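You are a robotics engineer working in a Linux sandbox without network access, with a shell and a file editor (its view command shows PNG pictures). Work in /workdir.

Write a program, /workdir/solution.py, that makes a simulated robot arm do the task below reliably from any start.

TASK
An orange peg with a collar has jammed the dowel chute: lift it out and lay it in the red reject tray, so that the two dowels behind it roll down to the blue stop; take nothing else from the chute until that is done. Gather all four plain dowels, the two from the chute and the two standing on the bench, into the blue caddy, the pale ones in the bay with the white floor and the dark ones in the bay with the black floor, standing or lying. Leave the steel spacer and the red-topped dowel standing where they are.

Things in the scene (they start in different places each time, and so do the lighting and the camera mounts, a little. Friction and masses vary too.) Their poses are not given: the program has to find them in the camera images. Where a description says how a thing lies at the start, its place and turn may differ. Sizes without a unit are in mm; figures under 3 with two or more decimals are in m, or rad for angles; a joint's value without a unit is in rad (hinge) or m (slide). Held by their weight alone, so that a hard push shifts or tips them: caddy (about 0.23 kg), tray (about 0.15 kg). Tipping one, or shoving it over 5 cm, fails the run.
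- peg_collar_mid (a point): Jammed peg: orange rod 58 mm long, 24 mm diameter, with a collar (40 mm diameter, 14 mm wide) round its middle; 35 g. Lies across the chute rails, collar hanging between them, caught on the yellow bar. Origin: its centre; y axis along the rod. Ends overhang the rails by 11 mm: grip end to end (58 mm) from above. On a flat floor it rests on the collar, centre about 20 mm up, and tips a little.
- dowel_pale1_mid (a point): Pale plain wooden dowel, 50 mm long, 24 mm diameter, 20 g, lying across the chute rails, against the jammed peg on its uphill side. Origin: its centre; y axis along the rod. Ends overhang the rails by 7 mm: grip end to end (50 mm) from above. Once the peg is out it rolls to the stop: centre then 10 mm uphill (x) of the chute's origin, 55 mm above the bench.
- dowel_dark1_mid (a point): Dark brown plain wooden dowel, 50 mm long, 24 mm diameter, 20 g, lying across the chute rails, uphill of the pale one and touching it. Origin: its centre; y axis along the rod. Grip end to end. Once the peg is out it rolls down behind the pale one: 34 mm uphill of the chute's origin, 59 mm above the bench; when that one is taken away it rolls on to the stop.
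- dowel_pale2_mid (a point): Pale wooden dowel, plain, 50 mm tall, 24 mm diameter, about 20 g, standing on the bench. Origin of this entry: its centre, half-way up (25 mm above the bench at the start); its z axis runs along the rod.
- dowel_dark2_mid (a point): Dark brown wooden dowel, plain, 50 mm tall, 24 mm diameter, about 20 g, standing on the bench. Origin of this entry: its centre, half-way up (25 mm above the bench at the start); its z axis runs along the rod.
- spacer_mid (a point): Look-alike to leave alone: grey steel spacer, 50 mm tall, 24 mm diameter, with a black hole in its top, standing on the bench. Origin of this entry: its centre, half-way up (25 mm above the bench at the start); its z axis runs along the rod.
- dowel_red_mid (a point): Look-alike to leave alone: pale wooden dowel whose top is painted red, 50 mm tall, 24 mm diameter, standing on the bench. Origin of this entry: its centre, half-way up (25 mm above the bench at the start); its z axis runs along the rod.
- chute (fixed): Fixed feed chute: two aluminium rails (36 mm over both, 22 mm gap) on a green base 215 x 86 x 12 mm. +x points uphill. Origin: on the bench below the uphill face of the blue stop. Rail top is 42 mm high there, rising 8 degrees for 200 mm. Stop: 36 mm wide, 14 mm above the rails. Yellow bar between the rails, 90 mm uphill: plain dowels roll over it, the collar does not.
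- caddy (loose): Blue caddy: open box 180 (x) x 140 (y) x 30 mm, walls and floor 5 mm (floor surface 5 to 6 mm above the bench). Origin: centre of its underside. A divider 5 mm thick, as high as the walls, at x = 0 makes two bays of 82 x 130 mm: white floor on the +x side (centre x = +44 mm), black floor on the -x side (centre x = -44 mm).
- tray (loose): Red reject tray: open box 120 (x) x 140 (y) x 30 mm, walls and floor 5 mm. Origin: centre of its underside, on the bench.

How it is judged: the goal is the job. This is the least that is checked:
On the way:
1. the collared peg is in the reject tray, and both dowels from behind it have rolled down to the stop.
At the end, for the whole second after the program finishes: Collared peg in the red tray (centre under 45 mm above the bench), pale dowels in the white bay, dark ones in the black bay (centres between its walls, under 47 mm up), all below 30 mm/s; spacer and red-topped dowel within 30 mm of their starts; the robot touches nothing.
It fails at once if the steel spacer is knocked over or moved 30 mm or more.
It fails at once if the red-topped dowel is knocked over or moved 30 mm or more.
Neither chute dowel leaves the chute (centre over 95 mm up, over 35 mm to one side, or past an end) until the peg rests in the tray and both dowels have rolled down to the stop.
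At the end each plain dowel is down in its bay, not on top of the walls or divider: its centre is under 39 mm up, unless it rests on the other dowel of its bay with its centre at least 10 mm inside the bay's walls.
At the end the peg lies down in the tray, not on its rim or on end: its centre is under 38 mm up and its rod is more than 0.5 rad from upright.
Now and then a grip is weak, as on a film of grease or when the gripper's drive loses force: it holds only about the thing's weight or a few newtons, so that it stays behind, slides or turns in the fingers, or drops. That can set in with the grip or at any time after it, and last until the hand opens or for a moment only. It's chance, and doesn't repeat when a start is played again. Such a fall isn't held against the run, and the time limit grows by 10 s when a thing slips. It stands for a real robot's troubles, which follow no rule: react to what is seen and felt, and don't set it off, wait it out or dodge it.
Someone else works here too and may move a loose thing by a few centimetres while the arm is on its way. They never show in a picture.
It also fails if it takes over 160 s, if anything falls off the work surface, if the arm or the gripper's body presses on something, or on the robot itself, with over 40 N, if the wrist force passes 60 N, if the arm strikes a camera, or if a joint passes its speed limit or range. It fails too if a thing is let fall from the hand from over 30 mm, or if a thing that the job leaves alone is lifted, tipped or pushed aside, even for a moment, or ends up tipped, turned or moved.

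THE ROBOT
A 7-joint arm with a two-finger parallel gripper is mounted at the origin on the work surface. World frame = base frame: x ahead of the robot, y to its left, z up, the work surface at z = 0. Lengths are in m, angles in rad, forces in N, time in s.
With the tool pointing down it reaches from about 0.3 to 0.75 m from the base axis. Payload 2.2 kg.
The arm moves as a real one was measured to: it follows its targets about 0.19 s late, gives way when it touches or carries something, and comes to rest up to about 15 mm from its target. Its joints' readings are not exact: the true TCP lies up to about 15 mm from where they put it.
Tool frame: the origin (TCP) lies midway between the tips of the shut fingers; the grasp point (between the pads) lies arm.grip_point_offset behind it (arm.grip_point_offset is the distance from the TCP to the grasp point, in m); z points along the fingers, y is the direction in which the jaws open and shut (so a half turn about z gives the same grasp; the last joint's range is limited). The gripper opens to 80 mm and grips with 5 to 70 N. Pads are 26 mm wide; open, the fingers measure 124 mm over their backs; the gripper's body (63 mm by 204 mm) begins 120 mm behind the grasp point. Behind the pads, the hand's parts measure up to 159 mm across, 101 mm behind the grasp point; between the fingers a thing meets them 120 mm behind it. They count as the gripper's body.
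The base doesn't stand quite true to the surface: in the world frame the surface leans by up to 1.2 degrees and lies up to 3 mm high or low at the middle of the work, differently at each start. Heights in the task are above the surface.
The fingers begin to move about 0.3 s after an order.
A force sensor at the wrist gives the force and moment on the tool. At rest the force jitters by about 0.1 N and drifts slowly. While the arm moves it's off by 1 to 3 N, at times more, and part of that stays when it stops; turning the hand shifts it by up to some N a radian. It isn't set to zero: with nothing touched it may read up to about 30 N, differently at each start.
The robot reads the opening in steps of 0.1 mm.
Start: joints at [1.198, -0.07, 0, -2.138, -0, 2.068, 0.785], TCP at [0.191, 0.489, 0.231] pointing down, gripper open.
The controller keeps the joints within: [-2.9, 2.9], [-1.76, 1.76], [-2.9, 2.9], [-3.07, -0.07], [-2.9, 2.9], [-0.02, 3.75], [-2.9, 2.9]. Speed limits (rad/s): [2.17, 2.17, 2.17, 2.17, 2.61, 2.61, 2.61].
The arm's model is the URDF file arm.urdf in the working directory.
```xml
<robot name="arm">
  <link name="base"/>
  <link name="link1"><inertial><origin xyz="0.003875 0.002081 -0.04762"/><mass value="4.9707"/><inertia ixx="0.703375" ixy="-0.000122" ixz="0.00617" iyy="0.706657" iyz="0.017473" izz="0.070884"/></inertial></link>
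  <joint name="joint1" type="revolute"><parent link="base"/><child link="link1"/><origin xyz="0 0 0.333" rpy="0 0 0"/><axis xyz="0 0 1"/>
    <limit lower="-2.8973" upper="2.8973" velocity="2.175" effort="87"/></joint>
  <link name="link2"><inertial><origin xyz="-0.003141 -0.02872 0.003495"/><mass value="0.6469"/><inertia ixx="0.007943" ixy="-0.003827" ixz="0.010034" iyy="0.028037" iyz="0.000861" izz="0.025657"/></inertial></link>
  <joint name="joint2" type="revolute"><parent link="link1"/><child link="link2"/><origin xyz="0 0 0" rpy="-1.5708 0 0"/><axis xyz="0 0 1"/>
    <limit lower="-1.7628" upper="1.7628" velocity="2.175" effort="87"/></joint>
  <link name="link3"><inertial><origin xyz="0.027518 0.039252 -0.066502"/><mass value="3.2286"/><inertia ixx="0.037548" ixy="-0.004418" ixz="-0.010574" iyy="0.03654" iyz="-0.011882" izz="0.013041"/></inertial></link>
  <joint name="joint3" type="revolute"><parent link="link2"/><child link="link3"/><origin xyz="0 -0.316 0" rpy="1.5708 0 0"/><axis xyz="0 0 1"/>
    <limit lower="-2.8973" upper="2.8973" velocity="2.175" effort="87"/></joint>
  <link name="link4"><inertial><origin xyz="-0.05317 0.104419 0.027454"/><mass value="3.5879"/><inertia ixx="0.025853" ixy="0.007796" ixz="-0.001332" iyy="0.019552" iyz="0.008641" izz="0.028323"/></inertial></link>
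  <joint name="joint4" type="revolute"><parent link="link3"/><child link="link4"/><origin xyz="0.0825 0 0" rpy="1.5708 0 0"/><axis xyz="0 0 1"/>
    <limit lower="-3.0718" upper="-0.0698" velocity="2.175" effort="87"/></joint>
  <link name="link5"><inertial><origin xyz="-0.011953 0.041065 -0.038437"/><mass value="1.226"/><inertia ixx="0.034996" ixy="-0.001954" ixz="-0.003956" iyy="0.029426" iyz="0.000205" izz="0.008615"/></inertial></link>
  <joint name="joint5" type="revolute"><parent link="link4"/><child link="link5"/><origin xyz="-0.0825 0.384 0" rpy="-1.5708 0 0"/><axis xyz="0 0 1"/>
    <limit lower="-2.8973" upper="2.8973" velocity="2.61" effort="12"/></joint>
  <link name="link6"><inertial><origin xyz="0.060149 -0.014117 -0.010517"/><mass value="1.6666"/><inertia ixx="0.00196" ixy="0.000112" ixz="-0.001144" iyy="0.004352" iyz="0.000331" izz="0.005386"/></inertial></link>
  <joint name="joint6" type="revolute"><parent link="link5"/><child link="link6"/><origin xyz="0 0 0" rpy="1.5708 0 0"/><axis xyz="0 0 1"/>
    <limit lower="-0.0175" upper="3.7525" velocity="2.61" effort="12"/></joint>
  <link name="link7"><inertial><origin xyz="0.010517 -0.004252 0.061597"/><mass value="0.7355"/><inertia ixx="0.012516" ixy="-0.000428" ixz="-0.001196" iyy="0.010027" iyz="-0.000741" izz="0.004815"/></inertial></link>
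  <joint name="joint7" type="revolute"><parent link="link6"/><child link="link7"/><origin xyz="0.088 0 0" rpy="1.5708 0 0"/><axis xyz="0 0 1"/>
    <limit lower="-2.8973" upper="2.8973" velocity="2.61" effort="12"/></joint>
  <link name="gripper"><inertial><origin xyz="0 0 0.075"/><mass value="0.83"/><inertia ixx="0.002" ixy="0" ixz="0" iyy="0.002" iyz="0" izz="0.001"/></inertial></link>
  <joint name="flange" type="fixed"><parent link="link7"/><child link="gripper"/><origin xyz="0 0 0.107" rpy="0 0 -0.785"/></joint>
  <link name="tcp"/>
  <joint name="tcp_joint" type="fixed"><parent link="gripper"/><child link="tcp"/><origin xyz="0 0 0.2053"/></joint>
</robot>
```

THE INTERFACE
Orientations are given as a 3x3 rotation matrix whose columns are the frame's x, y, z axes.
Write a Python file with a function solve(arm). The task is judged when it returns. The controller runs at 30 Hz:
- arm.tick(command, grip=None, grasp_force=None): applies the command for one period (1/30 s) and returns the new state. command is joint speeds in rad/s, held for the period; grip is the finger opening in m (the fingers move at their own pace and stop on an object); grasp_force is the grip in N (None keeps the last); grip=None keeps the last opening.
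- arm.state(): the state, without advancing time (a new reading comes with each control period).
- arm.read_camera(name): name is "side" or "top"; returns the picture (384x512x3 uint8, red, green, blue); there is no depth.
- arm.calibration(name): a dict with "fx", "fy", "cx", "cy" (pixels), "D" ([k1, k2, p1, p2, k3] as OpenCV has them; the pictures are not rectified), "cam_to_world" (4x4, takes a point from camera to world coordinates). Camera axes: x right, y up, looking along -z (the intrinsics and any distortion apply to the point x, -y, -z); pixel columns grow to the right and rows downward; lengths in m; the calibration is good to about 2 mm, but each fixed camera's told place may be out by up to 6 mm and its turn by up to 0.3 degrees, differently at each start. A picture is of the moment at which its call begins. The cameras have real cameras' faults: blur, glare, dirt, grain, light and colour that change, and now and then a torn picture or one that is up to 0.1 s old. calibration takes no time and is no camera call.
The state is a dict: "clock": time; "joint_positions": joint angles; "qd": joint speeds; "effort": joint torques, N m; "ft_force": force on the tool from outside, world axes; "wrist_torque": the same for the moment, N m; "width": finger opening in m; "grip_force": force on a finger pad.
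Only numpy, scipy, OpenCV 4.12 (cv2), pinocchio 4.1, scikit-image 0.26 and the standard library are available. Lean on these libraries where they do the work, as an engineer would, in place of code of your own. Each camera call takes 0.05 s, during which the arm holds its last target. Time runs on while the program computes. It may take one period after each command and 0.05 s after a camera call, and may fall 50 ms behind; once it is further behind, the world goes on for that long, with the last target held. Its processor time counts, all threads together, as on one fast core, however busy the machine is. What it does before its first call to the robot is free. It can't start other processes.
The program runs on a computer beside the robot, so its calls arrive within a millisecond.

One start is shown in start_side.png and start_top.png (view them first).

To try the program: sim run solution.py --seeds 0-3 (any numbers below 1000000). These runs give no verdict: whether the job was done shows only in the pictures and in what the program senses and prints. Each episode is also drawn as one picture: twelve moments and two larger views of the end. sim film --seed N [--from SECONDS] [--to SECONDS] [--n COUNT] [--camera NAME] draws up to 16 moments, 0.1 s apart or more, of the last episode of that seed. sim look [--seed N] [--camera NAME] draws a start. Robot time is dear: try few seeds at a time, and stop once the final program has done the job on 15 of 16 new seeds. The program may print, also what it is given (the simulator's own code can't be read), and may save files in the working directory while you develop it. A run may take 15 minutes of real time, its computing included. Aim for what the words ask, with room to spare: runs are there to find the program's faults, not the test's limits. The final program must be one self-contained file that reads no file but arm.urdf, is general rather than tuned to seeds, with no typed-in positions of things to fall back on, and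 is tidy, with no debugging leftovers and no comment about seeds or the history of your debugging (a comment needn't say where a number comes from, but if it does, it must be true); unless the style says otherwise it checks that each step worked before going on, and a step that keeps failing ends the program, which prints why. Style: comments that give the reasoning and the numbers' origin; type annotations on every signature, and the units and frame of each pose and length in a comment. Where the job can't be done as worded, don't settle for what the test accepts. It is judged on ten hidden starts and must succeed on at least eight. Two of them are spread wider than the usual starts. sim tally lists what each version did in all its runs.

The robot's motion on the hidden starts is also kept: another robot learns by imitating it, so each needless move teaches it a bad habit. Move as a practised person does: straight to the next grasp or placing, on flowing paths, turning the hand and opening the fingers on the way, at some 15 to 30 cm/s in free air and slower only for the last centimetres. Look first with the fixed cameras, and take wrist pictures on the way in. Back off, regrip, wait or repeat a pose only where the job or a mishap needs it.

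View /workdir/start_side.png

View /workdir/start_top.png

```bash
cd /workdir; ls -la; sim --help; sim run --help; sim look --help; sim film --help; nproc; python3 -V; python3 -c "import cv2,pinocchio,scipy,skimage;print('ok')"; python3 -c "import matplotlib"
```

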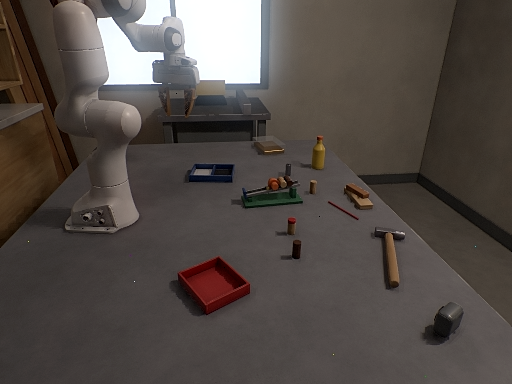

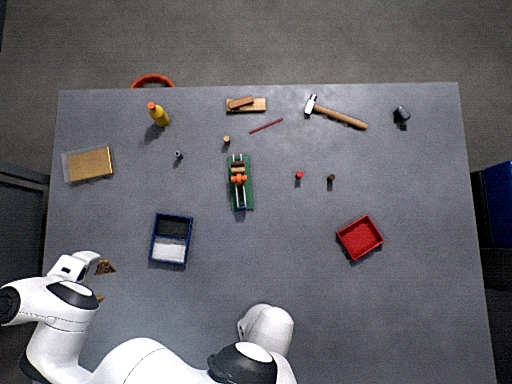

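```text
total 608
drwxr-xr-x  3 agent agent   4096 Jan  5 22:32 .
drwxr-xr-x 23 root  root    4096 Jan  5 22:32 ..
-rw-r--r--  1 agent agent   3568 Jan  1  1970 arm.urdf
drwxr-xr-x  2 agent agent   4096 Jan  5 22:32 pics
-rw-r--r--  1 agent agent 234416 Jan  1  1970 start_side.png
-rw-r--r--  1 agent agent 364643 Jan  1  1970 start_top.png
usage: sim [-h] {run,look,film,tally} ...

positional arguments:
  {run,look,film,tally}

options:
  -h, --help            show this help message and exit
usage: sim run [-h] [--seeds SEEDS] [--film] program

positional arguments:
  program

options:
  -h, --help     show this help message and exit
  --seeds SEEDS
  --film
usage: sim look [-h] [--seed SEED] [--camera CAMERA]

options:
  -h, --help       show this help message and exit
  --seed SEED
  --camera CAMERA
usage: sim film [-h] [--seed SEED] [--from START] [--to STOP] [--n N]
                [--camera CAMERA]

options:
  -h, --help       show this help message and exit
  --seed SEED
  --from START
  --to STOP
  --n N
  --camera CAMERA
4
Python 3.13.15
ok
Traceback (most recent call last):
  File "<string>", line 1, in <module>
    import matplotlib
ModuleNotFoundError: No module named 'matplotlib'
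```

```bash
cd /workdir; cat arm.urdf | tail -8; ls pics; sim look --seed 1; sim look --seed 2 --camera top; ls pics; python3 -c "
import cv2
a=cv2.imread('start_top.png')[80:320,60:420];b=cv2.imread('start_side.png')[50:320,140:420]
cv2.imwrite('/tmp/a.png',cv2.resize(a,None,fx=4,fy=4,interpolation=cv2.INTER_CUBIC));cv2.imwrite('/tmp/b.png',cv2.resize(b,None,fx=4,fy=4,interpolation=cv2.INTER_CUBIC))"; sim tally
```

View /tmp/a.png

View /tmp/b.png

```text
  <link name="link7"><inertial><origin xyz="0.010517 -0.004252 0.061597"/><mass value="0.7355"/><inertia ixx="0.012516" ixy="-0.000428" ixz="-0.001196" iyy="0.010027" iyz="-0.000741" izz="0.004815"/></inertial></link>
  <joint name="joint7" type="revolute"><parent link="link6"/><child link="link7"/><origin xyz="0.088 0 0" rpy="1.5708 0 0"/><axis xyz="0 0 1"/>
    <limit lower="-2.8973" upper="2.8973" velocity="2.61" effort="12"/></joint>
  <link name="gripper"><inertial><origin xyz="0 0 0.075"/><mass value="0.83"/><inertia ixx="0.002" ixy="0" ixz="0" iyy="0.002" iyz="0" izz="0.001"/></inertial></link>
  <joint name="flange" type="fixed"><parent link="link7"/><child link="gripper"/><origin xyz="0 0 0.107" rpy="0 0 -0.785"/></joint>
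  <link name="tcp"/>
  <joint name="tcp_joint" type="fixed"><parent link="gripper"/><child link="tcp"/><origin xyz="0 0 0.2053"/></joint>
</robot>picture: /workdir/pics/look_1.png
picture: /workdir/pics/look_2.png
look_1.png
look_2.png
no runs yet
```

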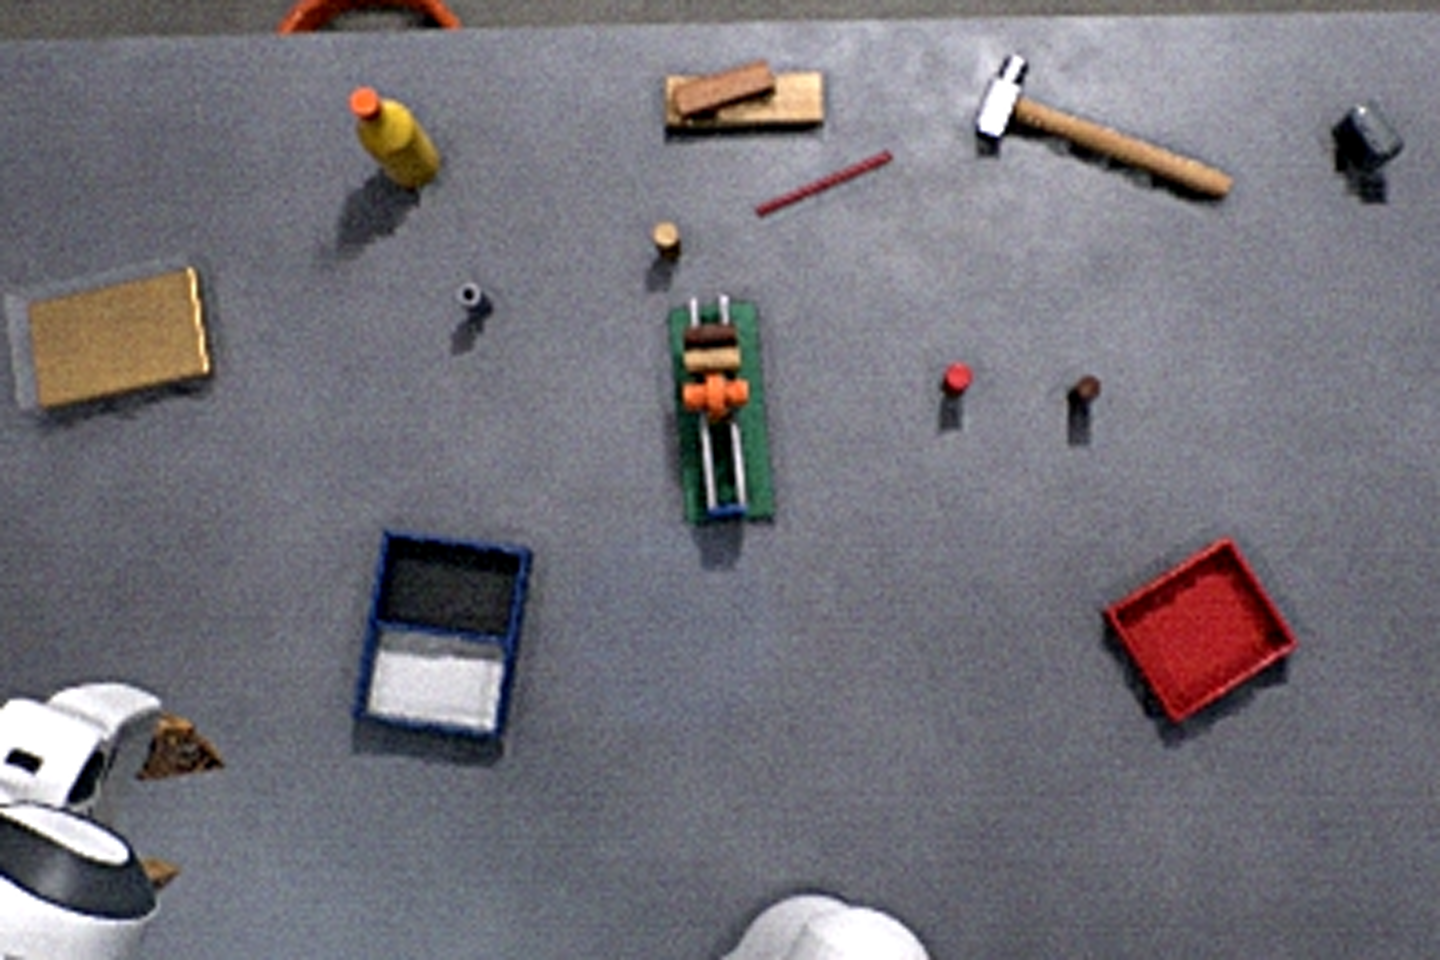

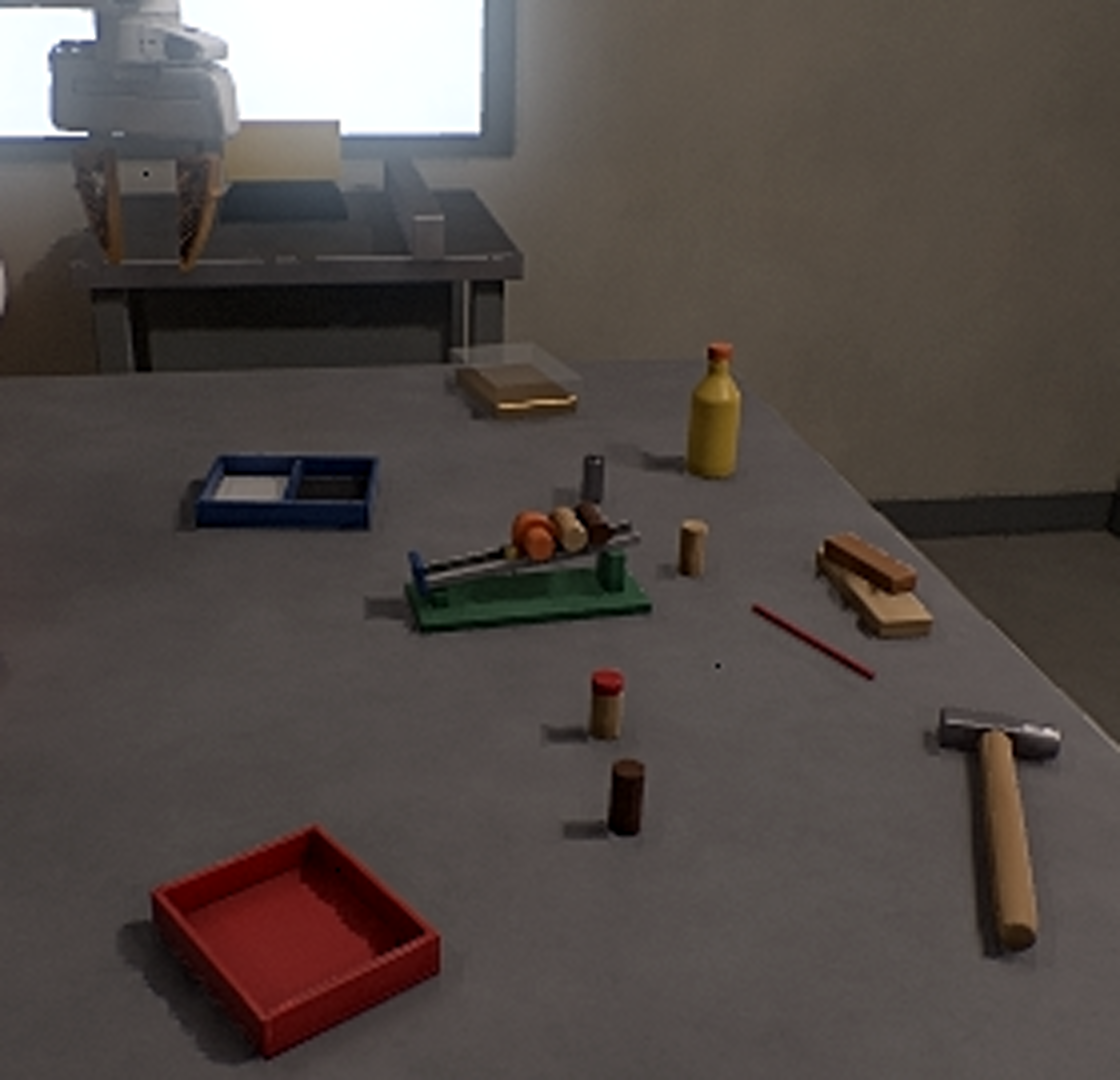

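View /workdir/pics/look_1.png

View /workdir/pics/look_2.png

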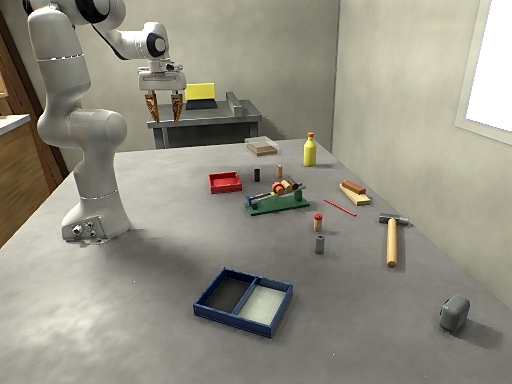

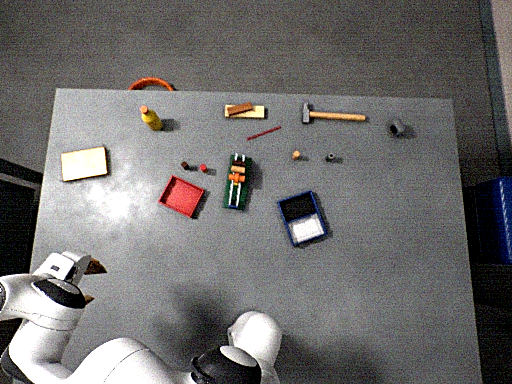

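```bash
cd /workdir; mkdir -p dev data; cat > dev/cap.py <<'E'
import numpy as np, pickle, time, os
def solve(arm):
    d={'cal':{n:arm.calibration(n) for n in('side','top')},'state':arm.state(),'img':{'side':[],'top':[]}}
    for i in range(3):
        for n in ('side','top'): d['img'][n].append(arm.read_camera(n))
    k=int(abs(np.array(d['cal']['top']['cam_to_world'])[0,3])*1e6)
    pickle.dump(d,open(f'/workdir/data/start_{k}.pkl','wb'))
    print(k, arm.grip_point_offset)
    np.set_printoptions(precision=4,suppress=True)
    print(d['cal']); print(d['state'])
E
time sim run dev/cap.py --seeds 0-1; ls data pics
```

```text
seed 0: ran (1.6 s)
  peaks (forces smoothed over 0.04 s; joint_speed as a share of its limit): {'wrist_N': 0.03, 'joint_speed': 0.0}
  printed:
    304993 0.0189
    {'side': {'fx': 345.12, 'fy': 344.74666666666667, 'cx': 263.21733333333333, 'cy': 191.98, 'D': array([-0.0546,  0.0641,  0.0003, -0.    , -0.0207]), 'cam_to_world': array([[ 0.9862,  0.0595, -0.1548,  0.3379],
           [-0.1657,  0.388 , -0.9066, -1.055 ],
           [ 0.0062,  0.9197,  0.3925,  0.5244],
           [ 0.    ,  0.    ,  0.    ,  1.    ]])}, 'top': {'fx': 312.232, 'fy': 311.79200000000003, 'cx': 260.212, 'cy': 192.116, 'D': array([-0.0514,  0.0587, -0.0005,  0.0008, -0.0193]), 'cam_to_world': array([[-0.0073,  0.9834, -0.1811,  0.305 ],
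           [-0.9999, -0.0089, -0.0079, -0.0306],
           [-0.0093,  0.1811,  0.9834,  1.1994],
           [ 0.    ,  0.    ,  0.    ,  1.    ]])}}
    {'clock': 0.0, 'joint_positions': array([ 1.198 , -0.0699,  0.    , -2.1391, -0.    ,  2.068 ,  0.785 ]), 'qd': array([-0.0027, -0.0011, -0.0023,  0.0002,  0.0015,  0.0037,  0.    ]), 'effort': array([ -0.1337, -28.0574,  -0.191 ,  22.6724,   0.5577,   2.3729,
             0.0776]), 'ft_force': array([  4.6967,   8.8156, -14.7526]), 'wrist_torque': array([ 0.2218, -0.2875, -0.1029]), 'grip_force': 0.0, 'width': 0.080434}
seed 1: ran (1.6 s)
  peaks (forces smoothed over 0.04 s; joint_speed as a share of its limit): {'wrist_N': 0.03, 'joint_speed': 0.0}
  printed:
    306401 0.0189
    {'side': {'fx': 345.12, 'fy': 344.74666666666667, 'cx': 263.21733333333333, 'cy': 191.98, 'D': array([-0.0546,  0.0641,  0.0003, -0.    , -0.0207]), 'cam_to_world': array([[ 0.983 ,  0.1123, -0.1455,  0.346 ],
           [-0.1791,  0.4067, -0.8958, -1.0338],
           [-0.0414,  0.9066,  0.4199,  0.5524],
           [ 0.    ,  0.    ,  0.    ,  1.    ]])}, 'top': {'fx': 312.232, 'fy': 311.79200000000003, 'cx': 260.212, 'cy': 192.116, 'D': array([-0.0514,  0.0587, -0.0005,  0.0008, -0.0193]), 'cam_to_world': array([[-0.0202,  0.9848, -0.1724,  0.3064],
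           [-0.9998, -0.0202,  0.0016, -0.0057],
           [-0.0019,  0.1724,  0.985 ,  1.2219],
           [ 0.    ,  0.    ,  0.    ,  1.    ]])}}
    {'clock': 0.0, 'joint_positions': array([ 1.198 , -0.0699,  0.    , -2.1391,  0.    ,  2.068 ,  0.785 ]), 'qd': array([-0.0024,  0.0003,  0.0026,  0.0024,  0.0018,  0.0017,  0.0012]), 'effort': array([ -0.4473, -27.5914,  -0.5148,  22.8086,   0.5671,   2.4174,
             0.0776]), 'ft_force': array([ 1.2544, -8.5549, -3.8082]), 'wrist_torque': array([-0.0947,  0.0239, -0.1007]), 'grip_force': 0.0, 'width': 0.080434}
2 run
data:
start_304993.pkl
start_306401.pkl

pics:
look_1.png
look_2.png

real	0m3.653s
user	0m0.021s
sys	0m0.012s
```

```bash
cd /workdir; rm data/*; cat > dev/cap.py <<'E'
import numpy as np, pickle
def solve(arm):
    d={'cal':{n:arm.calibration(n) for n in('side','top')},'state':arm.state(),'img':{'side':[],'top':[]}}
    for i in range(3):
        for n in ('side','top'): d['img'][n].append(arm.read_camera(n))
    pickle.dump(d,open(f'/workdir/data/last.pkl','wb'))
E
for s in $(seq 0 19); do sim run dev/cap.py --seeds $s >/dev/null; mv data/last.pkl data/start_$s.pkl; done
cat > dev/mont.py <<'E'
import pickle,cv2,numpy as np
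for n,(y0,y1,x0,x1) in (('top',(80,310,90,450)),('side',(110,360,130,490))):
    ims=[]
    for s in range(20):
        d=pickle.load(open(f'data/start_{s}.pkl','rb'))
        im=d['img'][n][0][y0:y1,x0:x1,::-1].copy(); cv2.putText(im,str(s),(3,15),0,.5,(0,255,255)); ims.append(im)
    cv2.imwrite(f'/tmp/{n}.png',np.vstack([np.hstack(ims[i:i+4]) for i in range(0,20,4)]))
E
python3 dev/mont.py
```

View /tmp/top.png

View /tmp/side.png

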